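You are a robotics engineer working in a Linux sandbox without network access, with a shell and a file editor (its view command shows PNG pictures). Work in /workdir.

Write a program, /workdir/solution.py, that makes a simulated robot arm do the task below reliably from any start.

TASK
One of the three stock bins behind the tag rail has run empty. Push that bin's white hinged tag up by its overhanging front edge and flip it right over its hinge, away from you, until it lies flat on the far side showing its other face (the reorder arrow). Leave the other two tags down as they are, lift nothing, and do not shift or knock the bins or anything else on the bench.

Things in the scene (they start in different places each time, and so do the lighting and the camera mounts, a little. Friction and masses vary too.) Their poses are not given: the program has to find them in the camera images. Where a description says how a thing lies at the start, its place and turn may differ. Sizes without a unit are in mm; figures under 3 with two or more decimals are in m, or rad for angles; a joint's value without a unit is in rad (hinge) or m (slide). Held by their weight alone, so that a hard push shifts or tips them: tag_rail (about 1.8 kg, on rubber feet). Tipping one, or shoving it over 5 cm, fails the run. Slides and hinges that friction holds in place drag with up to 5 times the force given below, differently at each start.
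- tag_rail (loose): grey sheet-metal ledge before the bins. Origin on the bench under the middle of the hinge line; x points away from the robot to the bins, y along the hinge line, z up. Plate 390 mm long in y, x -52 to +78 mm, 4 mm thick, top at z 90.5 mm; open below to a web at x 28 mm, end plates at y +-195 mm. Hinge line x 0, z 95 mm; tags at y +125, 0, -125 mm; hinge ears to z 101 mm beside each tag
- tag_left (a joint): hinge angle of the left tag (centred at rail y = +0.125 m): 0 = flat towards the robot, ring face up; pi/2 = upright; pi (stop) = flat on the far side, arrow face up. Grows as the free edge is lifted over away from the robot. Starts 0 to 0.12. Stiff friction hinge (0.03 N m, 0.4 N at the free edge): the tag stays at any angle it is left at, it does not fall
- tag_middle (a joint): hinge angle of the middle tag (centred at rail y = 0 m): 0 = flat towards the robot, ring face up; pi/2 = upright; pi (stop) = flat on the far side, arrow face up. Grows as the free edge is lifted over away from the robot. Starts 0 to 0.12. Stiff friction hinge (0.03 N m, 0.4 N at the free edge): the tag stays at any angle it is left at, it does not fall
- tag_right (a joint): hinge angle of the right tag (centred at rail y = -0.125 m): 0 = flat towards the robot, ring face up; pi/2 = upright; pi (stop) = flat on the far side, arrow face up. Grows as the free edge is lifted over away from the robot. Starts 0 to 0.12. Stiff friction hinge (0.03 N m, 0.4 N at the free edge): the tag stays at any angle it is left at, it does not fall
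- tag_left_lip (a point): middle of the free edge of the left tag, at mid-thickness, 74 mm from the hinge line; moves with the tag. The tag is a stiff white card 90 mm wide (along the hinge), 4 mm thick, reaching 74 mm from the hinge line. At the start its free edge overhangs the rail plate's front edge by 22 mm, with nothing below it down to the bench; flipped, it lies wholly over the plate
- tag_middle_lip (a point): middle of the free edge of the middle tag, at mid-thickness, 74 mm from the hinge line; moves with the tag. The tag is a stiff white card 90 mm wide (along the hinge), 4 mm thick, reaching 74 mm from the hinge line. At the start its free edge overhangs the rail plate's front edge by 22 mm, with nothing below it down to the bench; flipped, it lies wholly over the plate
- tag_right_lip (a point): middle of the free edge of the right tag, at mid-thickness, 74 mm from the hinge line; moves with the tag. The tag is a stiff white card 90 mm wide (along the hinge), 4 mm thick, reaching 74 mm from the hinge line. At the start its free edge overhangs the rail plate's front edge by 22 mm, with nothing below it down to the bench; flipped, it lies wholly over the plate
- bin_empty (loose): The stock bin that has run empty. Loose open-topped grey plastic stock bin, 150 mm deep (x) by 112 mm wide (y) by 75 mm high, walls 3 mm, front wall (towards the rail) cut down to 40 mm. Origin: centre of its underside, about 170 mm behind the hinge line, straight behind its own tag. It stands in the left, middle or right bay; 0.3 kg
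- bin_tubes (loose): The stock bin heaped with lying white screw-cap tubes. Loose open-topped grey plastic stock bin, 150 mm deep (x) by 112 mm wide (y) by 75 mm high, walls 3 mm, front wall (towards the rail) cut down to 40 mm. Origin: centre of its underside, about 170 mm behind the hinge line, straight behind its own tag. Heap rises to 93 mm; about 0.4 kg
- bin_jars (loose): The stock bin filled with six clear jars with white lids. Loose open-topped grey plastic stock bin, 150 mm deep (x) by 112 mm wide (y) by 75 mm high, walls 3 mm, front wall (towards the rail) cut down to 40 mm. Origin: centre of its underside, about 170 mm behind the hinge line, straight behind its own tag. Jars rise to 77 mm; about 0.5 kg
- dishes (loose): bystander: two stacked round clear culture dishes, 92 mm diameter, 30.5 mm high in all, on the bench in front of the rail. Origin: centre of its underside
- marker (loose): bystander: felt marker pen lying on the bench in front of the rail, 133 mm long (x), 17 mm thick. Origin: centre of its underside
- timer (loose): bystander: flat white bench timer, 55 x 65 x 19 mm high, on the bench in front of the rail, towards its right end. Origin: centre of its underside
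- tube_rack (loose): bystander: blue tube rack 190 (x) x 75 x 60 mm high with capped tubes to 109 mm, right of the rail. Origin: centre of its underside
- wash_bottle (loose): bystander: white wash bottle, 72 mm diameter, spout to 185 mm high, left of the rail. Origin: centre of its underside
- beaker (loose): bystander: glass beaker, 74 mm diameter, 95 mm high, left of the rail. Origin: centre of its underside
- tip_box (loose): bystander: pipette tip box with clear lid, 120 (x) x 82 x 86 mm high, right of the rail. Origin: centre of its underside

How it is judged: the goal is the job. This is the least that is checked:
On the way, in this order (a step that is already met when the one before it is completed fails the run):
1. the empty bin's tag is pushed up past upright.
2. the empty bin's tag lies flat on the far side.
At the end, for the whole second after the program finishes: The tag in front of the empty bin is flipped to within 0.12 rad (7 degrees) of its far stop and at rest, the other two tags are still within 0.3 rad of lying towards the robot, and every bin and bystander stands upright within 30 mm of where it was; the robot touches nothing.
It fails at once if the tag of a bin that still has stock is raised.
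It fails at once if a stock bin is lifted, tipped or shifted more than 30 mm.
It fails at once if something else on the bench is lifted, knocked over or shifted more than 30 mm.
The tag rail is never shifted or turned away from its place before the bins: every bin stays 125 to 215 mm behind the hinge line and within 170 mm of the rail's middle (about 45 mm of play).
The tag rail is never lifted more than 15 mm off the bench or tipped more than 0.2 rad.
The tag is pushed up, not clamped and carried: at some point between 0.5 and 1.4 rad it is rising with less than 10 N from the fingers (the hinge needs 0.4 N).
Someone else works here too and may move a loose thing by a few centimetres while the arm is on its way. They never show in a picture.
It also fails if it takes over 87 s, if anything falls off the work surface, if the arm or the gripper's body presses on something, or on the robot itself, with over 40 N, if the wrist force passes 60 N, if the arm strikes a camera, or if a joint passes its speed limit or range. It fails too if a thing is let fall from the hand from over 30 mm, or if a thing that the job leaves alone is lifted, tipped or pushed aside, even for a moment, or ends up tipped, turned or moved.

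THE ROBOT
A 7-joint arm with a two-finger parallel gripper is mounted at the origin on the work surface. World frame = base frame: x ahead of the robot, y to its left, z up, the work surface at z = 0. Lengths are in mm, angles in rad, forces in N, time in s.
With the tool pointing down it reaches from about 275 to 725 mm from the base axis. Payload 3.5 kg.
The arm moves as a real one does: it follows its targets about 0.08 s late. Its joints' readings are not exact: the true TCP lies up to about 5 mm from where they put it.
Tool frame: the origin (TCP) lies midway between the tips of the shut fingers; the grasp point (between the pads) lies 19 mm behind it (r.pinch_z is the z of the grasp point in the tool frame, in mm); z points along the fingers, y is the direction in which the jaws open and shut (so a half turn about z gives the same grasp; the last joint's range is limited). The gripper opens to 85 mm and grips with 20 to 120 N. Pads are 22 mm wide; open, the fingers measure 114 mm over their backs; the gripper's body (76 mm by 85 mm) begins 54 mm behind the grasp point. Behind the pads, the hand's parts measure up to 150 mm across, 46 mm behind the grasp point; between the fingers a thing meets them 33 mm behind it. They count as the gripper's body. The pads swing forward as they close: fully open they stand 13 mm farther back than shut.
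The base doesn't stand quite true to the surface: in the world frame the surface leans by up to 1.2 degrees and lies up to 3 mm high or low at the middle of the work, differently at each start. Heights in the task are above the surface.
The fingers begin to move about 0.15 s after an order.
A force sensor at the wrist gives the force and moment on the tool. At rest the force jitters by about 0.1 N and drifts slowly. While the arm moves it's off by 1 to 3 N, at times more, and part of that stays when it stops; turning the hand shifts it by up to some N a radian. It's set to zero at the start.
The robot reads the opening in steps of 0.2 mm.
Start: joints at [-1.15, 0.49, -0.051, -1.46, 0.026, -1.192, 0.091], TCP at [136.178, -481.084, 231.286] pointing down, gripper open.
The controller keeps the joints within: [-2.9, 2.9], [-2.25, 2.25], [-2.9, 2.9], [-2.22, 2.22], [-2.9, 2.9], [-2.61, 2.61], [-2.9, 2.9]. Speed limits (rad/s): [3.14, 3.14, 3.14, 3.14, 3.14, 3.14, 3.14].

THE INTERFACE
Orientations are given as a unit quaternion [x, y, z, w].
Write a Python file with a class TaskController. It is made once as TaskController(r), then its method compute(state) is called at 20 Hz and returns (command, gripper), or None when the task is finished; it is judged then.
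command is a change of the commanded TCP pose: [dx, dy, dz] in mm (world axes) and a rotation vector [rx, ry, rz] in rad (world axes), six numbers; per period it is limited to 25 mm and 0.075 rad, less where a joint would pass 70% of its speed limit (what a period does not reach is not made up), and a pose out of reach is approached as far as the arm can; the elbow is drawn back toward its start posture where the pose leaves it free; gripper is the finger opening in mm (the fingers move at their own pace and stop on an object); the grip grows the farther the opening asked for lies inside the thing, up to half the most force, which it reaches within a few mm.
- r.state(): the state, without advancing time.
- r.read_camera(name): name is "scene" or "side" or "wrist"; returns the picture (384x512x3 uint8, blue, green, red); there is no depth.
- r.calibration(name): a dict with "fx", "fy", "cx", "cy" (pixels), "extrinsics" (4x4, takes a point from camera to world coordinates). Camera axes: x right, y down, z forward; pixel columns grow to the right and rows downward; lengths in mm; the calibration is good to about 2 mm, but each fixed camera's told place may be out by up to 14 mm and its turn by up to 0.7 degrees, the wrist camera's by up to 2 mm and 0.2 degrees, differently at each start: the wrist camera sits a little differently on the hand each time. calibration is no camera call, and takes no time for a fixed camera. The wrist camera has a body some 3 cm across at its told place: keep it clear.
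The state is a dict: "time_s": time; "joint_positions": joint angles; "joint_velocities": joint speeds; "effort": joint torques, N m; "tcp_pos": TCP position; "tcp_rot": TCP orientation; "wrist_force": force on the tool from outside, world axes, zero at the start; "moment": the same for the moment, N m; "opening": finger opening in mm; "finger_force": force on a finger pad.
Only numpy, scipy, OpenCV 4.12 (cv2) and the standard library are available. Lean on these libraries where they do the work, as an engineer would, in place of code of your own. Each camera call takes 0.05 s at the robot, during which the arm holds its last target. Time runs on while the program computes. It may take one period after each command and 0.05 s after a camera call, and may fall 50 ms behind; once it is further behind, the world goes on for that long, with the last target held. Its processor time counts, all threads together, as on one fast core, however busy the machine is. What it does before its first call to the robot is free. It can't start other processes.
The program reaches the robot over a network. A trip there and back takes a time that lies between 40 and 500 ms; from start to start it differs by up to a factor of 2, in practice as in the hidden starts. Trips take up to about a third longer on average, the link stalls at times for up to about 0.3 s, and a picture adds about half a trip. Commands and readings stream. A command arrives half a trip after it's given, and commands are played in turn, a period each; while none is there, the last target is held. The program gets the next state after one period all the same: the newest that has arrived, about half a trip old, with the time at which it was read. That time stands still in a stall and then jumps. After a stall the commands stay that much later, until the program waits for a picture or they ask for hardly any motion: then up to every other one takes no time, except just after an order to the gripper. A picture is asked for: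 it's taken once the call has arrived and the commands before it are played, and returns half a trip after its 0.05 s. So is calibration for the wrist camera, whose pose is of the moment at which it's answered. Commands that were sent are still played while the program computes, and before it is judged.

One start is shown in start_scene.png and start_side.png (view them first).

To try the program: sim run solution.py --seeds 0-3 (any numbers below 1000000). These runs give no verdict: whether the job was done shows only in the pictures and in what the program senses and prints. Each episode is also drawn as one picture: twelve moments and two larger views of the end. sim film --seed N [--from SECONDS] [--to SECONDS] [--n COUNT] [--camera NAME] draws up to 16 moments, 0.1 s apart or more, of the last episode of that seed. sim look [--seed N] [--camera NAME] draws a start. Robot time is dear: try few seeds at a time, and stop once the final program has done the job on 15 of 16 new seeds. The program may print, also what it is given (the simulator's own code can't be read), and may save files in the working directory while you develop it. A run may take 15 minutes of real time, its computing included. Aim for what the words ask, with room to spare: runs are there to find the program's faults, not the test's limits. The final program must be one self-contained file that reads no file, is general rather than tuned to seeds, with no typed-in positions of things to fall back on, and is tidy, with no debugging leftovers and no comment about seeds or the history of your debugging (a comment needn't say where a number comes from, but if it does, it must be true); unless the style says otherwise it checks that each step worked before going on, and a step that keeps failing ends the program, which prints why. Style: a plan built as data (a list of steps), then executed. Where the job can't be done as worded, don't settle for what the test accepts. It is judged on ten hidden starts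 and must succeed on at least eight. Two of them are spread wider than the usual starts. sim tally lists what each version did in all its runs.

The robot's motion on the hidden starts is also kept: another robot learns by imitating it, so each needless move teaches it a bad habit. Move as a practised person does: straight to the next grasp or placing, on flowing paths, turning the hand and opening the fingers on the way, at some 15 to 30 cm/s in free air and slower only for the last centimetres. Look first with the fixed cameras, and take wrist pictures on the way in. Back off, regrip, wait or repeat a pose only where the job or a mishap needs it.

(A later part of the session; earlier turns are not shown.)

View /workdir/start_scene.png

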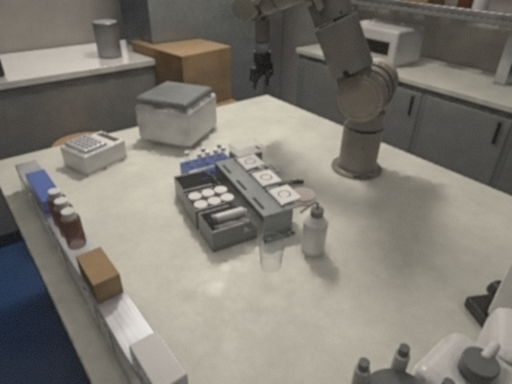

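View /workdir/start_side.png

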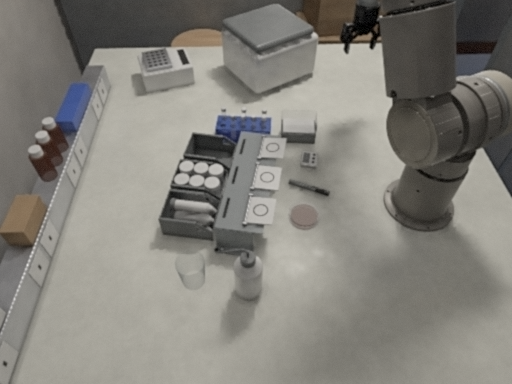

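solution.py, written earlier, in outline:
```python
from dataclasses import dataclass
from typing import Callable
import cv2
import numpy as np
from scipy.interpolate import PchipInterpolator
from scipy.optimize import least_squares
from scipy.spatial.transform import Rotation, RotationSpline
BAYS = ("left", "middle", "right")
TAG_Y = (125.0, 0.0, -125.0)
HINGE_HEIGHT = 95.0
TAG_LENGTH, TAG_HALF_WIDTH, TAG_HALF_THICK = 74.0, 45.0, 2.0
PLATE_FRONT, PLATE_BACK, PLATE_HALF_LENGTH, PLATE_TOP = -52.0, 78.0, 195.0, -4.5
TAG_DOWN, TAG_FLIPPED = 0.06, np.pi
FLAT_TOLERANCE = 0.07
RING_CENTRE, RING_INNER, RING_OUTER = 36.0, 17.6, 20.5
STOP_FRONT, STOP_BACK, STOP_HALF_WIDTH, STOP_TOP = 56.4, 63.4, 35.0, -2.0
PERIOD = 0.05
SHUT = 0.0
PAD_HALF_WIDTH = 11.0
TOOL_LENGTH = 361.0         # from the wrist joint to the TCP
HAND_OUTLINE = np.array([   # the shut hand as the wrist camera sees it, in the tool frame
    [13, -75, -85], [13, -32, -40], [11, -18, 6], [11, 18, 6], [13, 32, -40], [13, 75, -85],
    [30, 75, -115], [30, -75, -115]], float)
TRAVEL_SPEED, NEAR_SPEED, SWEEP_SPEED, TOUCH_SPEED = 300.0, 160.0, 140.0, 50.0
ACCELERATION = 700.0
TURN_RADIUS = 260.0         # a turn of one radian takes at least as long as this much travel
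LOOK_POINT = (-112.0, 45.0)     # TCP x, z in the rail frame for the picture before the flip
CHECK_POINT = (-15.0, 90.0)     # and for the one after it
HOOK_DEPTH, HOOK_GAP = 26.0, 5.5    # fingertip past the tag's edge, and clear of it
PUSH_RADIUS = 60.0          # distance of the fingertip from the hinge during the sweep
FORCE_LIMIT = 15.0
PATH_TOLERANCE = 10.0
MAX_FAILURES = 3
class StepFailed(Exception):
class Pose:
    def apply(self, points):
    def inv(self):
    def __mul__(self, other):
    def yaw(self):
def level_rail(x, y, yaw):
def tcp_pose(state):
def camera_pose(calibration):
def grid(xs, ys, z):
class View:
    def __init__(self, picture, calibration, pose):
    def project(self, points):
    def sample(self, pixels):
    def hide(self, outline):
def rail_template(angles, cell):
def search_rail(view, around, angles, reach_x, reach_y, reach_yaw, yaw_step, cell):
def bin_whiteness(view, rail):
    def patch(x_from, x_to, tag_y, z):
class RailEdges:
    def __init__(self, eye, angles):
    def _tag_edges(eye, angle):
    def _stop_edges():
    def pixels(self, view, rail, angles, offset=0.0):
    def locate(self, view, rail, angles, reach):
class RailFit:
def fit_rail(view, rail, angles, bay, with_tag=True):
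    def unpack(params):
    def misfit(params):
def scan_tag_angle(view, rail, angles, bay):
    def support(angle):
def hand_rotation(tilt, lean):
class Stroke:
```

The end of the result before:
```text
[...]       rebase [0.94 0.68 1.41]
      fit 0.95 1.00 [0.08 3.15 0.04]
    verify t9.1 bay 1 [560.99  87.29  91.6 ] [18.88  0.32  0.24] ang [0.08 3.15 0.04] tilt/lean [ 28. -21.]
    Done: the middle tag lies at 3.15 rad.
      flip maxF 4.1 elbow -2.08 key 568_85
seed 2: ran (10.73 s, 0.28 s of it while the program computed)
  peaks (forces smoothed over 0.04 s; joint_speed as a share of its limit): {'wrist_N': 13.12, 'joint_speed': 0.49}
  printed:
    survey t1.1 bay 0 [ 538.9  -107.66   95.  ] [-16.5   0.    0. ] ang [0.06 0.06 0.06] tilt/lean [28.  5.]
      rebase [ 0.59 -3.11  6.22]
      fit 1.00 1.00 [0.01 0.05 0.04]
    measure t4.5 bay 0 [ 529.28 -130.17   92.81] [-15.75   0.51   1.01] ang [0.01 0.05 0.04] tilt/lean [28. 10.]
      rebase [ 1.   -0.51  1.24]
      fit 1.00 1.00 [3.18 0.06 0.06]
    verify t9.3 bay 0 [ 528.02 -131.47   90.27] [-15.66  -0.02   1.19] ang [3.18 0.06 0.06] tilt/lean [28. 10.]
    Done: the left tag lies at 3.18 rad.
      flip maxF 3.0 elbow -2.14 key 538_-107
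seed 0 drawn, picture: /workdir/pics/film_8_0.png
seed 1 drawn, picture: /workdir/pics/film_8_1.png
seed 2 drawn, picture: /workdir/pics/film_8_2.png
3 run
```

```bash
cd /workdir; sim film --seed 1 --from 4.6 --to 8.6 --n 16 --camera side; cat > dev/lg.py <<'E'
import sys;sys.path.insert(0,'.')
from solution import *
import pickle
np.set_printoptions(precision=1,suppress=True,linewidth=200)
D=pickle.load(open(f'data/r_{sys.argv[1]}.pkl','rb'));R=Pose(D['measure'][0],Rotation.from_quat(D['measure'][1])).inv()
L=[l for l in D['log'] if l[0] in('flip','withdraw')]
P=R.apply([l[2] for l in L]);u=np.linspace(0,len(P)-1,3000);Pd=np.stack([np.interp(u,np.arange(len(P)),P[:,i]) for i in range(3)],1)
for i,(ph,st,p,q) in enumerate(L):
    a=R.apply(st['tcp_pos']);d=np.linalg.norm(Pd-a,axis=1)+1e3*((u>i)|(u<i-14));j=d.argmin()
    print(ph[0],'%.2f'%st['time_s'],P[i],a,'dev',a-Pd[j],'F',R.rot.apply(st['wrist_force']),np.round(st['finger_force'],1))
E
python3 dev/lg.py 495_-180
```

View /workdir/pics/film_8_0.png

```text
picture: /workdir/pics/part_0_1.png
f 3.48 [-120.9  108.3   45.5] [-120.6  109.    46.2] dev [0.3 0.7 0.7] F [-0.9  0.8 -0.7] 0.0
f 3.92 [-120.2  109.2   43. ] [-121.2  107.6   46.9] dev [-0.3 -0.7  1.4] F [-0.6 -0.4 -0.8] 0.0
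f 3.96 [-118.8  110.6   38.9] [-121.2  107.5   46.9] dev [-0.3 -0.8  1.4] F [-0.5 -0.5 -0.4] 0.0
f 4.03 [-116.8  112.3   33.3] [-121.3  107.3   46.9] dev [-0.4 -1.   1.4] F [-0.7 -0.5 -0.5] 0.0
f 4.08 [-114.1  114.    26.7] [-121.3  107.4   46.9] dev [-0.4 -0.9  1.4] F [-0.8 -0.5 -0.5] 0.0
f 4.12 [-110.8  115.6   19.7] [-121.3  107.5   46.8] dev [-0.4 -0.9  1.3] F [-0.6 -0.6 -0.1] 0.0
f 4.18 [-107.2  117.    12.7] [-121.2  107.8   45.9] dev [-0.4 -0.6  0.4] F [-0.7 -1.1 -0.5] 0.0
f 4.23 [-103.4  118.2    5.9] [-120.8  108.9   44.4] dev [-0.3  0.2  0. ] F [-0.7 -0.9  0.3] 0.0
f 4.28 [-99.5 119.4  -0.7] [-119.8  110.3   42.3] dev [0.1 0.8 0.3] F [-0.8  0.   0.7] 0.0
f 4.33 [-95.3 119.8  -6.9] [-117.5  111.8   37.4] dev [0.7 0.6 0.4] F [-1.2 -0.8  0.4] 0.0
f 4.38 [-91.  119.6 -12.2] [-115.1  113.5   31.4] dev [0.8 0.6 0.5] F [-1.8 -0.4 -0. ] 0.0
f 4.43 [-87.3 119.4 -16.3] [-112.2  115.2   24.4] dev [0.6 0.6 0.5] F [-1.2  0.1 -0.2] 0.0
f 4.47 [-83.8 119.3 -19.9] [-109.6  116.1   18.3] dev [0.3 0.1 0.3] F [-0.8  0.3 -0.9] 0.0
f 4.53 [-80.  119.4 -23.5] [-106.1  116.9   11.3] dev [ 0.3 -0.3  0. ] F [-0.7  0.1 -0.5] 0.0
f 4.58 [-77.2 119.4 -25.8] [-101.6  117.7    3.4] dev [ 0.3 -0.9 -0.1] F [-0.5 -0.7 -0.5] 0.0
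f 4.63 [-76.2 119.3 -26.3] [-97.6 118.5  -3. ] dev [ 0.2 -1.1  0.2] F [-0.5 -0.1 -0.5] 0.0
f 4.67 [-75.7 119.3 -25.6] [-94.  118.8  -8.1] dev [ 0.1 -0.9  0.2] F [-0.4 -0.6 -0.9] 0.0
f 4.71 [-75.4 119.2 -24.1] [-91.4 118.7 -11.7] dev [-0.  -0.9 -0. ] F [-0.2 -0.8 -0.7] 0.0
f 4.78 [-75.2 119.2 -22. ] [-86.2 118.4 -17.7] dev [-0.2 -0.9 -0.1] F [-0.9 -0.8 -0.6] 0.0
f 4.83 [-75.  119.2 -19.3] [-83.3 118.4 -20.8] dev [-0.2 -1.  -0.2] F [-0.8 -0.5 -0.9] 0.0
f 4.88 [-74.9 119.3 -16.2] [-79.8 118.6 -24. ] dev [-0.1 -0.8 -0.2] F [-0.2 -0.8 -0.8] 0.0
f 4.93 [-74.7 119.3 -13. ] [-76.8 118.8 -26.6] dev [-0.2 -0.6 -0.4] F [ 0.1 -0.1 -1.2] 0.0
f 4.97 [-74.6 119.3  -9.7] [-75.7 119.2 -26.9] dev [ 0.5 -0.1 -0.6] F [-0.2 -0.5 -1.5] 0.0
f 5.03 [-74.4 119.3  -6.5] [-75.5 118.8 -26. ] dev [ 0.3 -0.5 -0.2] F [-0.4 -0.4 -0.7] 0.0
f 5.08 [-74.1 119.3  -3.5] [-75.9 117.9 -24.5] dev [-0.4 -1.3  0. ] F [-0.8 -0.9 -1.2] 0.0
f 5.12 [-73.7 119.3  -0.8] [-75.8 117.8 -22.7] dev [-0.6 -1.4  0.1] F [-1.1 -0.9 -0.8] 0.0
f 5.17 [-73.1 119.3   2.1] [-75.5 118.2 -19.1] dev [-0.5 -1.   0.1] F [-0.8 -1.2 -0.7] 0.0
f 5.22 [-72.1 119.3   5.4] [-75.1 118.4 -15.7] dev [-0.2 -0.9  0. ] F [-0.3 -0.7 -0.9] 0.2
f 5.28 [-70.7 119.3   9.3] [-74.9 118.6 -11.8] dev [-0.2 -0.7 -0. ] F [-0.4 -0.7 -1.2] 0.2
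f 5.33 [-68.7 119.3  13.8] [-74.7 118.8  -8.6] dev [-0.2 -0.5 -0. ] F [-0.9 -0.6 -1.1] 0.2
f 5.38 [-66.  119.3  18.8] [-74.6 119.1  -5.6] dev [-0.3 -0.3  0.1] F [-0.8 -0.4 -0.6] 0.2
f 5.42 [-62.9 119.3  24.2] [-74.5 119.4  -3.4] dev [-0.4  0.1  0. ] F [-1.1 -0.7 -1.1] 0.2
f 5.47 [-59.9 119.3  28.8] [-74.1 119.5  -0.7] dev [-0.4  0.2  0.1] F [-1.1 -0.4 -1. ] 0.2
f 5.53 [-56.7 119.3  32.9] [-73.4 119.4   2.7] dev [-0.5  0.   0.1] F [-0.6 -0.8 -1.2] 0.2
f 5.58 [-53.1 119.3  36.8] [-72.6 119.5   6. ] dev [-0.6  0.2  0.2] F [-1.5 -0.6 -1.2] 0.2
f 5.62 [-49.2 119.3  40.4] [-71.3 119.5   9.4] dev [-0.6  0.2  0.2] F [-1.5 -0.2 -1.3] 0.2
f 5.66 [-45.1 119.3  43.9] [-70.  119.5  12.4] dev [-0.5  0.2  0.3] F [-0.8 -0.1 -1.2] 0.2
f 5.69 [-40.9 119.3  47. ] [-68.4 119.4  15.7] dev [-0.6  0.   0.3] F [-1.   0.4 -0.5] 0.3
f 5.75 [-36.4 119.3  49.8] [-66.  117.8  21.3] dev [-1.1 -1.5  0.6] F [-1.6 -0.1 -0.6] 0.3
f 5.82 [-31.7 119.3  52.1] [-62.6 116.3  27.2] dev [-1.2 -3.   0.8] F [-1.9 -0.3 -0.3] 0.4
f 5.88 [-26.9 119.3  54. ] [-58.4 117.   32.6] dev [-1.  -2.3  0.7] F [-1.2 -1.6 -0.2] 0.3
f 5.92 [-21.9 119.3  55.5] [-54.1 117.8  37.6] dev [-0.9 -1.5  0.9] F [-0.8 -0.4  0.2] 0.3
f 5.97 [-16.8 119.3  56.5] [-49.5 117.9  42.2] dev [-1.1 -1.4  1.2] F [-0.5 -0.4  0.1] 0.2
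f 6.03 [-11.7 119.3  57.1] [-44.7 117.6  46.5] dev [-1.1 -1.8  1.6] F [-1.  -0.1 -0.4] 0.2
f 6.08 [ -6.5 119.3  57.2] [-40.6 117.3  49.6] dev [-1.  -2.   1.8] F [-1.4  0.4 -0.8] 0.2
f 6.13 [ -1.4 119.3  56.9] [-36.1 117.2  52.2] dev [-0.9 -2.2  1.9] F [-1.8 -0.4 -0.2] 0.3
f 6.17 [  3.7 119.3  56.1] [-33.  117.1  53.7] dev [-0.9 -2.2  1.8] F [-1.8 -0.3  0.6] 0.3
f 6.23 [  8.6 119.3  54.9] [-26.6 116.9  56.1] dev [-0.5 -2.4  1.8] F [-1.9 -0.8  0.4] 0.3
f 6.28 [ 13.4 119.3  53.2] [-21.6 116.8  57.8] dev [-0.5 -2.5  2.1] F [-2.4 -0.9 -0.9] 0.3
f 6.33 [ 17.7 119.3  51.3] [-16.2 116.8  59.4] dev [-0.4 -2.6  2.8] F [-1.5 -1.   0.5] 0.3
f 6.37 [ 21.3 119.3  49.4] [-12.8 116.7  59.9] dev [-0.4 -2.6  2.8] F [-1.5 -1.   0. ] 0.3
f 6.41 [ 25.5 119.3  46.4] [ -8.5 116.6  59.9] dev [ 0.  -2.7  2.8] F [-1.5 -0.6  0.5] 0.3
f 6.48 [ 30.2 119.3  42.4] [ -0.8 116.6  59.2] dev [ 0.4 -2.8  2.4] F [-1.7 -0.9  0.8] 0.3
f 6.52 [ 35.1 119.3  37.8] [  2.5 116.6  58.6] dev [ 0.4 -2.8  2.2] F [-1.7 -1.3  0.4] 0.3
f 6.56 [ 39.8 119.3  32.6] [  6.6 116.6  57.4] dev [ 0.5 -2.8  1.9] F [-1.8 -1.6  0.5] 0.3
f 6.62 [ 43.8 119.3  27.1] [ 12.9 116.5  55. ] dev [ 0.5 -2.9  1.4] F [-1.5 -0.6  1. ] 0.3
f 6.67 [ 47.  119.3  21.6] [ 17.3 116.3  52.8] dev [ 0.5 -3.   1.1] F [-0.7 -0.4  1.3] 0.3
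f 6.71 [ 49.2 119.3  16.5] [ 20.3 116.3  51. ] dev [ 0.5 -3.1  0.9] F [-0.1 -0.2  1.5] 0.3
f 6.78 [ 50.8 119.3  12. ] [ 26.9 116.5  46.4] dev [ 0.6 -2.8  0.7] F [-0.3 -1.2  0.5] 0.3
f 6.83 [ 51.8 119.3   8.2] [ 31.2 116.8  41.8] dev [ 0.1 -2.5  0.2] F [-1.1 -0.6  1.4] 0.3
f 6.88 [ 52.5 119.3   5.2] [ 34.2 116.9  37.8] dev [-0.4 -2.5 -0.3] F [-0.9 -0.6  1.9] 0.3
f 6.92 [ 52.8 119.3   3.2] [ 38.5 117.   32.5] dev [-0.8 -2.3 -0.7] F [-2.  -0.9  1. ] 0.3
f 6.96 [ 53.  119.3   2.3] [ 41.4 117.2  28.7] dev [-0.9 -2.1 -0.5] F [-1.5 -0.9  0.6] 0.3
f 7.03 [ 53.  119.3   2. ] [ 46.8 116.8  20.1] dev [-0.7 -2.5 -0.3] F [ 0.1 -1.6  0.5] 0.2
f 7.08 [ 53.  119.3   2. ] [ 48.7 117.2  14.6] dev [-1.  -2.2 -0.4] F [-0.2 -1.4  0.4] 0.2
w 7.12 [ 53.  119.3   3.6] [ 49.6 118.3  10.5] dev [-1.5 -1.  -0.4] F [-1.  -0.7  0.7] 0.2
w 7.16 [ 53.1 119.2   6.4] [ 50.1 119.    7.7] dev [-1.7 -0.3 -0.3] F [-0.8  0.3  0.8] 0.2
w 7.22 [ 53.1 119.2  11. ] [ 51.1 119.    3.7] dev [-1.6 -0.3 -0.3] F [-1.   0.1 -0.1] 0.2
w 7.28 [ 53.1 119.2  17.2] [ 51.4 118.8   2.3] dev [-1.5 -0.6 -0.2] F [-5.7  1.8 13.5] 7.5
w 7.33 [ 53.  119.3  24.2] [ 51.5 118.9   2.5] dev [-1.4 -0.4 -0.2] F [-6.5 -1.3  9.9] 4.9
w 7.37 [ 52.7 119.4  31.2] [ 51.5 118.9   2.4] dev [-1.4 -0.4 -0.2] F [-6.7 -0.3 13. ] 6.7
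w 7.43 [ 51.1 119.5  38.4] [ 51.5 118.9   2.5] dev [-1.4 -0.5 -0.2] F [-7.9 -0.7  9.7] 4.8
w 7.47 [ 47.9 119.5  46. ] [ 51.5 118.9   2.7] dev [-1.4 -0.4 -0.2] F [-5.  -1.4  4.5] 2.6
w 7.53 [ 42.9 119.5  53.7] [ 51.5 118.8   4.8] dev [-1.  -0.5 -0.2] F [-0.1 -0.2 -1.5] 0.0
w 7.58 [ 36.  119.5  61.5] [ 51.2 118.9   9.6] dev [-1.9 -0.3  0.1] F [-0.4 -0.3 -1.5] 0.0
w 7.62 [ 27.3 119.5  68.9] [ 51.4 119.3  15.5] dev [-1.7  0.1 -0. ] F [-1.3 -0.3 -1.5] 0.0
w 7.66 [ 17.7 119.4  75.4] [ 52.1 119.5  20.9] dev [-1.   0.3 -0.1] F [-0.9 -0.4 -0.3] 0.0
w 7.72 [  8.2 119.4  80.6] [ 53.8 119.6  32. ] dev [1.2 0.2 0.2] F [-0.8 -0.1 -0.5] 0.0
w 7.78 [ -0.1 119.3  84.4] [ 53.2 119.3  41.3] dev [ 2.8 -0.2  1.2] F [ 0.6 -0.  -0.4] 0.0
w 7.82 [ -6.7 119.3  87.1] [ 51.4 119.3  46.6] dev [ 3.2 -0.2  1.3] F [ 0.8 -0.  -0. ] 0.0
w 7.88 [-11.2 119.3  88.7] [ 44.7 119.3  56.9] dev [ 2.5 -0.2  2.3] F [ 0.4 -0.2  0.5] 0.0
w 7.93 [-13.8 119.3  89.6] [ 37.1 119.2  64.9] dev [ 2.1 -0.3  2.5] F [-0.1  0.7  0.5] 0.0
w 7.95 [-14.8 119.3  89.9] [ 34.2 119.2  67.6] dev [ 2.3 -0.3  2.5] F [-0.4 -0.3  0.5] 0.0
w 8.03 [-15.  119.3  90. ] [ 17.6 119.4  80.2] dev [ 2.  -0.   3.7] F [-0.9 -0.9  0.2] 0.0
w 8.07 [-15.  119.3  90. ] [  9.2 119.4  85.2] dev [1.9 0.  4.2] F [-1.8  0.5  0.4] 0.0
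```

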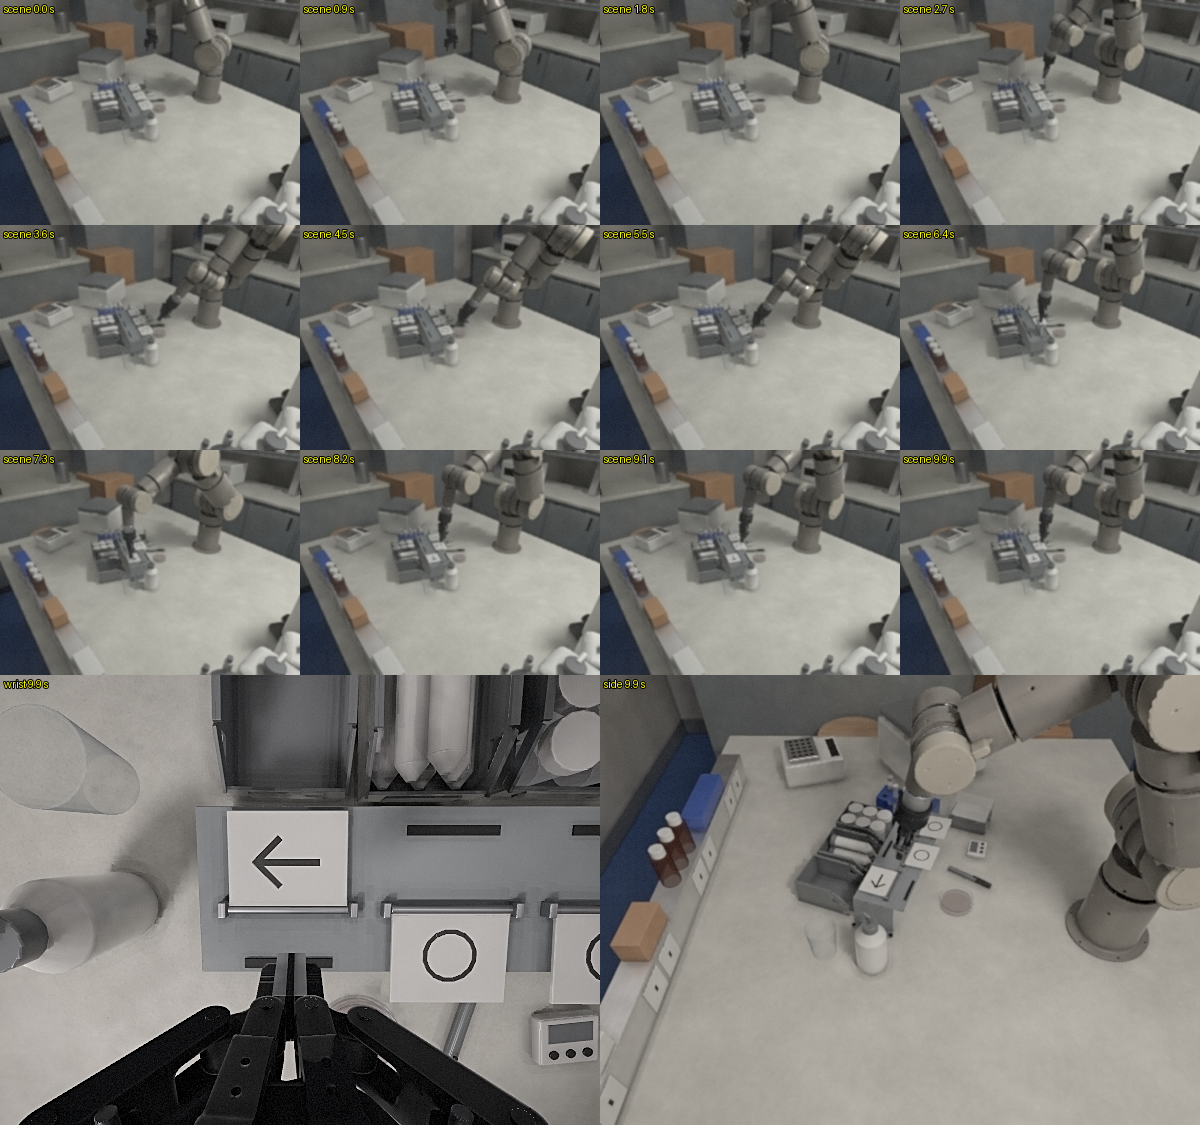

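View /workdir/pics/part_0_1.png

```bash
cd /workdir; for k in 568_85 538_-107; do python3 dev/lg.py $k | awk 'NR>14&&NR<40 || NR>58&&NR<82'; echo; done; python3 - <<'E'
import pickle,cv2,numpy as np,glob
r=[]
for f in sorted(glob.glob('data/r_*')):
    D=pickle.load(open(f,'rb'));r.append(np.hstack([cv2.resize(w[0],None,fx=1.6,fy=1.6,interpolation=cv2.INTER_CUBIC) for w in D['w']]))
cv2.imwrite('pics/m.png',np.vstack(r))
E
```

View /workdir/pics/m.png

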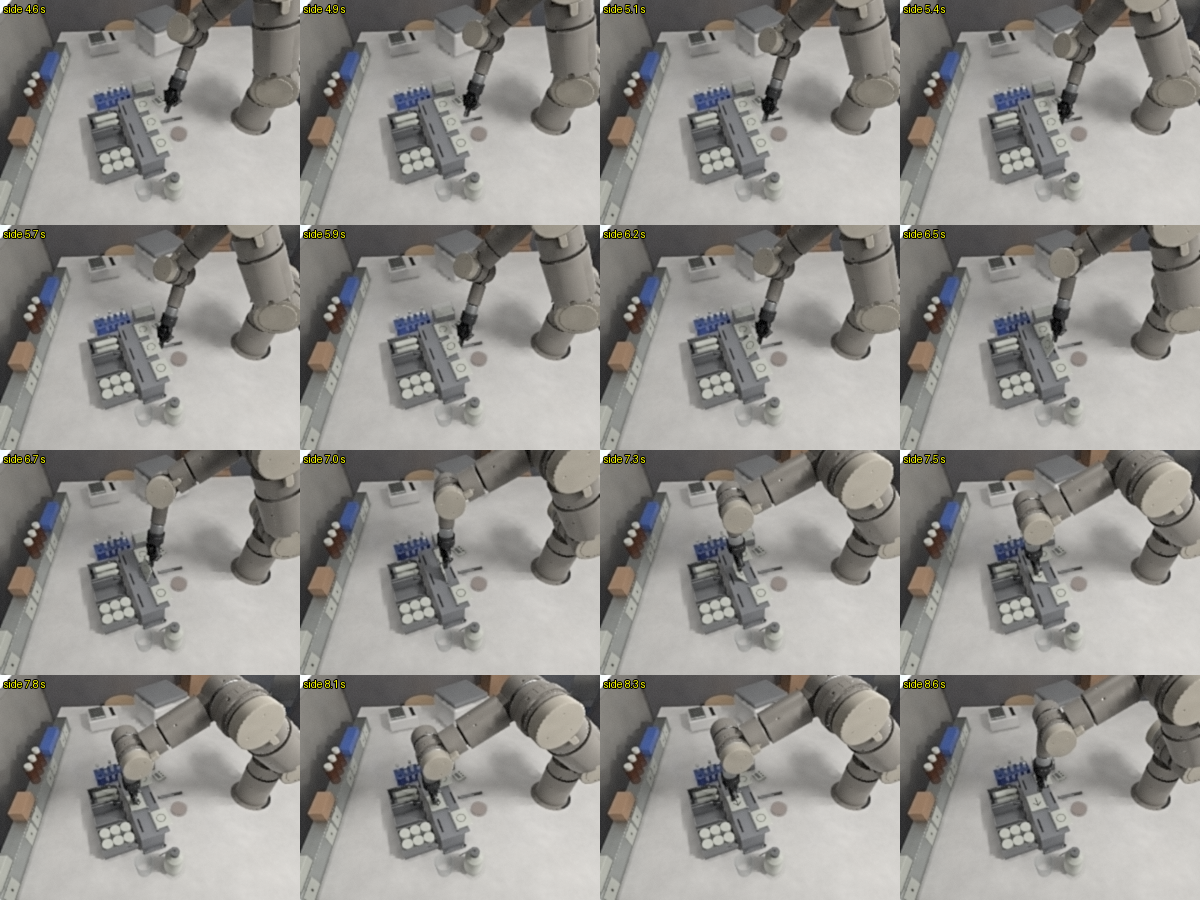

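```text
f 5.05 [-77.    9.2 -26.3] [-100.8   10.2   -1. ] dev [-1.2  1.  -0.3] F [-0.5  0.8 -0.1] 0.0
f 5.08 [-76.1   9.2 -26.6] [-99.6  10.5  -4.8] dev [-1.4  1.1 -0.8] F [-0.6  1.3  0.1] 0.0
f 5.13 [-75.7   9.2 -25.8] [-97.   10.7  -9.9] dev [-1.7  1.3 -1.6] F [0.3 0.8 0.2] 0.0
f 5.20 [-75.4   9.2 -24.2] [-92.4  10.7 -15.1] dev [-1.7  1.5 -1.8] F [ 0.3  1.1 -0.1] 0.0
f 5.24 [-75.2   9.2 -21.9] [-89.3  10.4 -17.5] dev [-1.4  1.2 -1.4] F [-0.4  1.2 -0. ] 0.0
f 5.28 [-75.    9.2 -19.2] [-86.4  10.1 -19.4] dev [-0.9  0.9 -0.9] F [0.5 0.1 0.7] 0.0
f 5.34 [-74.9   9.2 -16.1] [-81.2  10.  -23.8] dev [-0.5  0.9 -0.5] F [-0.1  0.4  0.1] 0.0
f 5.38 [-74.7   9.2 -12.8] [-78.4  10.1 -26.1] dev [-0.5  1.  -0.6] F [ 0.5  0.3 -0.4] 0.0
f 5.43 [-74.6   9.2  -9.5] [-76.6  10.5 -27.8] dev [-0.4  1.4 -1.2] F [ 0.7  0.8 -0.6] 0.0
f 5.49 [-74.4   9.2  -6.3] [-75.9   9.9 -27.7] dev [ 0.2  0.8 -1.1] F [ 0.6  0.4 -0.2] 0.0
f 5.54 [-74.1   9.2  -3.4] [-76.    9.9 -26.5] dev [ 0.   0.7 -0. ] F [0.7 0.4 0.4] 0.0
f 5.60 [-73.7   9.2  -0.7] [-76.3  10.4 -24.1] dev [-0.9  1.2  0.2] F [-0.5  1.3 -0.6] 0.0
f 5.64 [-73.    9.2   2.2] [-75.8  10.3 -21.4] dev [-0.6  1.2  0.1] F [ 0.5  0.7 -0.1] 0.0
f 5.69 [-72.    9.2   5.6] [-75.3  10.2 -18. ] dev [-0.4  1.   0. ] F [-0.1  0.6 -0. ] 0.0
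f 5.74 [-70.6   9.2   9.6] [-75.3  10.  -14.5] dev [-0.5  0.8  0. ] F [-0.9  1.2 -1.9] 0.8
f 5.79 [-68.5   9.2  14.2] [-75.1   9.9 -11. ] dev [-0.5  0.7  0. ] F [-0.7  0.8 -2.1] 0.8
f 5.85 [-65.7   9.2  19.2] [-74.8   9.8  -7. ] dev [-0.4  0.7  0.1] F [-0.8  0.9 -1.8] 0.8
f 5.88 [-62.7   9.2  24.5] [-74.6   9.8  -5.4] dev [-0.3  0.6  0.1] F [-0.9  0.8 -1.8] 0.8
f 5.93 [-59.9   9.2  28.8] [-74.2   9.7  -2. ] dev [-0.2  0.6  0.1] F [-0.7  0.8 -1.8] 0.8
f 6.00 [-57.    9.2  32.6] [-73.5   9.8   1.5] dev [-0.3  0.6  0.1] F [-1.7  0.3 -1.8] 0.8
f 6.05 [-53.7   9.2  36.2] [-72.8   9.8   4.6] dev [-0.4  0.6  0.2] F [-0.6  0.2 -1.8] 0.8
f 6.10 [-50.1   9.2  39.5] [-71.6   9.8   8.2] dev [-0.5  0.7  0.2] F [-1.1  0.6 -2.1] 0.8
f 6.15 [-46.4   9.2  42.7] [-69.7   9.8  12.7] dev [-0.4  0.6  0.2] F [-0.8  0.6 -2.2] 0.8
f 6.20 [-42.7   9.2  45.8] [-67.5   9.7  17.6] dev [-0.6  0.5  0.4] F [-1.2  1.6 -1.7] 0.8
f 6.25 [-38.6   9.2  48.5] [-65.4   9.6  22.3] dev [-1.1  0.4  0.6] F [-1.3  1.6 -1.5] 0.8
f 7.23 [47.5  9.2 20.4] [16.7 10.  52.5] dev [0.3 0.8 0.6] F [-0.9 -0.2  2.8] 1.2
f 7.28 [49.6  9.2 15.4] [20.  10.  50.5] dev [0.1 0.8 0.3] F [-0.3 -0.1  3.1] 1.2
f 7.32 [51.1  9.2 11.1] [23.6  9.8 48.1] dev [0.2 0.6 0.2] F [-0.4  1.   3.3] 1.2
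f 7.37 [52.   9.2  7.5] [27.9  9.8 44.8] dev [0.2 0.6 0.3] F [-0.8  0.6  3.8] 1.2
f 7.45 [52.6  9.2  4.7] [34.5 10.1 38.2] dev [-0.   0.9 -0.1] F [-0.  -0.6  3.9] 1.2
f 7.50 [52.9  9.2  2.9] [38.7 10.2 33.1] dev [-0.4  1.  -0.2] F [-1.  -0.8  3.2] 1.2
f 7.54 [53.   9.2  2.2] [41.9 10.4 28.4] dev [-0.6  1.2 -0.5] F [-2.  -1.6  2.2] 1.2
f 7.59 [53.   9.2  2. ] [45.4 11.9 22.3] dev [-0.8  2.7 -0.5] F [-0.8 -1.   1.9] 1.2
f 7.63 [53.   9.2  2. ] [47.6 13.2 17.3] dev [-1.   4.  -0.4] F [-0.   0.8  1.8] 1.2
w 7.68 [53.1  9.2  3.6] [49.1 12.4 12.1] dev [-1.5  3.2 -0.5] F [-0.2  3.1  2.1] 1.2
w 7.74 [53.1  9.2  6.4] [50.2 10.7  7.6] dev [-1.6  1.5 -0.4] F [-0.8  1.9  2.7] 1.1
w 7.78 [53.2  9.2 11. ] [50.9 10.4  5.2] dev [-1.5  1.2 -0.3] F [-1.9  1.2  2. ] 1.1
w 7.84 [53.2  9.2 17.2] [52.1 10.   3. ] dev [-0.8  0.9 -0.1] F [-1.5  2.1  1.9] 1.1
w 7.89 [53.1  9.2 24.2] [52.9  9.7  2.4] dev [-0.   0.5 -0. ] F [-1.2  1.4  1.8] 1.1
w 7.95 [52.7  9.2 31.2] [53.8  9.3  2.6] dev [ 0.8  0.2 -0. ] F [0.9 0.5 0.5] 0.0
w 7.98 [51.1  9.1 38.5] [53.9  9.2  2.6] dev [ 0.9  0.1 -0. ] F [0.6 0.3 0.6] 0.0
w 8.05 [47.9  9.1 46. ] [53.8  9.3  2.4] dev [ 0.7  0.1 -0. ] F [2.3 0.3 0.2] 0.3
w 8.08 [42.9  9.1 53.8] [52.6  9.5  2.9] dev [-0.2  0.3 -0. ] F [ 0.8  0.7 -0.5] 0.0
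w 8.14 [35.9  9.1 61.6] [50.5  9.9  5.9] dev [-2.1  0.8  1.2] F [ 0.2  1.  -1.1] 0.0
w 8.20 [27.2  9.1 69. ] [50.4 10.  12.7] dev [-2.7  0.9 -0. ] F [ 0.5  1.7 -1.5] 0.0
w 8.24 [17.6  9.2 75.4] [51.5  9.9 19.4] dev [-1.6  0.7  0. ] F [ 0.1  1.2 -0.5] 0.0
w 8.30 [ 8.2  9.2 80.6] [53.2  9.4 29.3] dev [0.4 0.3 0. ] F [0.7 1.1 0.8] 0.0
w 8.34 [-0.1  9.2 84.4] [53.7  9.4 36. ] dev [2.  0.2 0.4] F [1.9 0.3 0.1] 0.0

f 5.16 [-84.4 120.6 -25. ] [-101.5  124.3   11.5] dev [-0.  -1.9  0.8] F [-0.4 -0.5  0.2] 0.0
f 5.20 [-80.5 120.7 -28.6] [-100.8  122.2    5.7] dev [ 0.  -1.8  0.7] F [ 0.   0.1 -0.9] 0.0
f 5.24 [-77.5 120.7 -31.1] [-100.3  120.4    0.4] dev [ 0.  -1.8  0.6] F [-0.   0.2 -0.6] 0.0
f 5.29 [-76.4 120.6 -31.8] [-99.8 118.8  -5.1] dev [-0.1 -2.   0.5] F [-0.4  0.3 -0.6] 0.0
f 5.36 [-76.  120.6 -31.3] [-98.5 117.6 -11.1] dev [-0.8 -2.5 -0.3] F [-1.2 -0.1 -0. ] 0.0
f 5.41 [-75.8 120.5 -30. ] [-95.4 117.7 -15.3] dev [-0.6 -2.4 -0.7] F [-1.5  0.3  0.3] 0.0
f 5.45 [-75.6 120.5 -27.9] [-91.6 118.4 -18.8] dev [-0.3 -1.9 -0.6] F [-0.3 -0.5 -0.1] 0.0
f 5.52 [-75.5 120.5 -25.4] [-85.3 119.8 -24. ] dev [ 0.  -0.8  0. ] F [-0.5  0.1  0.4] 0.0
f 5.56 [-75.4 120.6 -22.4] [-81.9 120.2 -27. ] dev [ 0.2 -0.5  0.1] F [-0.7  0.7  0.5] 0.0
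f 5.61 [-75.3 120.6 -19.2] [-78.5 119.8 -30.3] dev [ 0.  -0.9  0. ] F [ 0.4  0.3 -0.3] 0.0
f 5.66 [-75.2 120.6 -15.9] [-76.5 119.1 -32.3] dev [-0.1 -1.5 -0.5] F [ 0.5 -0.4 -0.8] 0.0
f 5.71 [-75.1 120.6 -12.6] [-75.5 119.4 -32.5] dev [ 0.9 -1.3 -0.7] F [ 0.7  0.1 -0.1] 0.0
f 5.76 [-74.9 120.6  -9.5] [-75.7 119.2 -31.8] dev [ 0.4 -1.4 -0.4] F [0.3 0.  0.6] 0.0
f 5.82 [-74.7 120.6  -6.7] [-76.4 118.6 -30.5] dev [-0.5 -2.   0. ] F [-0.2 -0.2 -0.6] 0.0
f 5.87 [-74.3 120.6  -3.9] [-76.4 118.7 -28. ] dev [-0.8 -1.8  0.1] F [-0.2 -0.9 -0.1] 0.0
f 5.91 [-73.7 120.6  -0.8] [-76.2 119.2 -25.3] dev [-0.7 -1.4  0. ] F [0. 0. 0.] 0.0
f 5.93 [-72.8 120.6   2.9] [-76.  119.4 -23.5] dev [-0.6 -1.1 -0. ] F [-0.3 -0.4 -0.4] 0.0
f 5.98 [-71.4 120.6   7.3] [-75.7 119.5 -19.8] dev [-0.4 -1.1 -0. ] F [-0.6  0.1 -1. ] 0.5
f 6.06 [-69.4 120.6  12.3] [-75.4 119.6 -14.7] dev [-0.3 -1.  -0. ] F [-0.6 -0.5 -0.3] 0.4
f 6.09 [-66.6 120.6  17.8] [-75.3 119.6 -12.7] dev [-0.3 -1.  -0. ] F [-0.9 -0.  -1.1] 0.4
f 6.16 [-63.4 120.6  23.3] [-75.1 119.7  -8.6] dev [-0.3 -0.9  0. ] F [-0.5  0.2 -0.8] 0.4
f 6.21 [-60.1 120.6  28.5] [-74.8 119.8  -5.8] dev [-0.3 -0.9  0. ] F [-0.5 -0.  -1. ] 0.4
f 6.26 [-57.  120.6  32.5] [-74.4 119.7  -3. ] dev [-0.3 -0.9  0. ] F [ 0.  -0.5 -1. ] 0.4
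f 6.31 [-53.3 120.6  36.6] [-73.9 119.6   0.1] dev [-0.4 -1.   0.1] F [-0.6  0.3 -1.6] 0.4
f 6.36 [-49.4 120.6  40.3] [-73.1 119.6   3.8] dev [-0.5 -1.1  0.1] F [-1.  -0.2 -1.6] 0.4
f 7.32 [ 46.4 120.6  22.8] [  6.2 117.5  57.6] dev [ 0.6 -3.1  2. ] F [-1.9 -0.6  1.5] 0.6
f 7.40 [ 48.8 120.6  17.5] [ 14.3 117.5  54.5] dev [ 0.5 -3.2  1.5] F [-1.1 -0.2  1.8] 0.6
f 7.45 [ 50.5 120.6  12.9] [ 19.4 117.4  52. ] dev [ 0.6 -3.2  1.2] F [-0.2 -0.3  2.2] 0.6
f 7.51 [ 51.6 120.6   9. ] [ 26.5 117.4  47.4] dev [ 0.9 -3.3  1.2] F [1.7 0.1 1.4] 0.6
f 7.56 [ 52.4 120.6   5.7] [ 31.4 117.4  42.9] dev [ 0.9 -3.2  0.9] F [ 0.7 -0.3  2.1] 0.6
f 7.60 [ 52.8 120.6   3.5] [ 34.3 117.5  39. ] dev [ 0.3 -3.2  0.2] F [0.  0.1 2.6] 0.6
f 7.64 [ 53.  120.6   2.3] [ 37.2 117.5  34.5] dev [-0.4 -3.2 -0.5] F [ 0.2 -0.2  2.2] 0.6
f 7.68 [ 53.  120.6   2. ] [ 40.6 117.5  29.9] dev [-0.8 -3.1 -0.6] F [-0.1 -1.7  1.6] 0.6
f 7.76 [ 53.  120.6   2. ] [ 45.7 117.6  21.2] dev [-1.1 -3.  -0.5] F [-1.6 -0.8  0.5] 0.5
f 7.81 [ 53.  120.6   2. ] [ 47.9 118.2  15.6] dev [-1.4 -2.5 -0.5] F [-0.7 -1.9  0.9] 0.5
w 7.85 [ 53.  120.6   3.6] [ 49.1 119.   11.5] dev [-1.7 -1.6 -0.4] F [-0.7 -1.5  0.6] 0.5
w 7.91 [ 53.1 120.5   6.4] [ 50.3 119.9   6.8] dev [-1.7 -0.8 -0.4] F [-0.9 -0.9  0.8] 0.5
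w 7.96 [ 53.1 120.5  11. ] [ 50.9 120.2   3.9] dev [-1.7 -0.5 -0.3] F [-1.1 -0.6  0.9] 0.5
w 8.01 [ 53.1 120.5  17.3] [ 51.4 120.3   2.3] dev [-1.5 -0.3 -0.2] F [-3.8  0.1 10.2] 5.5
w 8.03 [ 53.  120.6  24.2] [ 51.5 120.3   2.2] dev [-1.4 -0.3 -0.2] F [-5.7  0.2 11.9] 6.1
w 8.07 [ 52.7 120.7  31.2] [ 51.5 120.3   2.4] dev [-1.4 -0.3 -0.2] F [-6.8  0.1  7.2] 3.2
w 8.16 [ 51.2 120.8  38.4] [ 51.6 120.3   2.3] dev [-1.4 -0.3 -0.2] F [-7.8  0.4  9.4] 4.5
w 8.21 [ 48.  120.8  45.9] [ 51.6 120.3   2.2] dev [-1.4 -0.3 -0.2] F [-8.2 -0.3 10.9] 5.5
w 8.23 [ 43.  120.8  53.7] [ 51.5 120.3   2.3] dev [-1.4 -0.3 -0.2] F [-6.1 -0.2  7.5] 3.7
w 8.28 [ 36.1 120.8  61.5] [ 51.5 120.3   3.3] dev [-1.3 -0.3 -0.1] F [ 0.2  0.1 -0.7] 0.0
w 8.33 [ 27.4 120.8  68.9] [ 50.9 120.1   6.6] dev [-2.1 -0.4  0. ] F [-0.5 -0.2 -1.5] 0.0
w 8.41 [ 17.7 120.7  75.4] [ 51.5 119.9  16.8] dev [-1.6 -0.6 -0. ] F [ 0.2  0.  -0.4] 0.0
w 8.46 [  8.3 120.7  80.6] [ 52.9 119.9  25.2] dev [-0.1 -0.7  0.1] F [ 1.3 -0.2  0.1] 0.0
```

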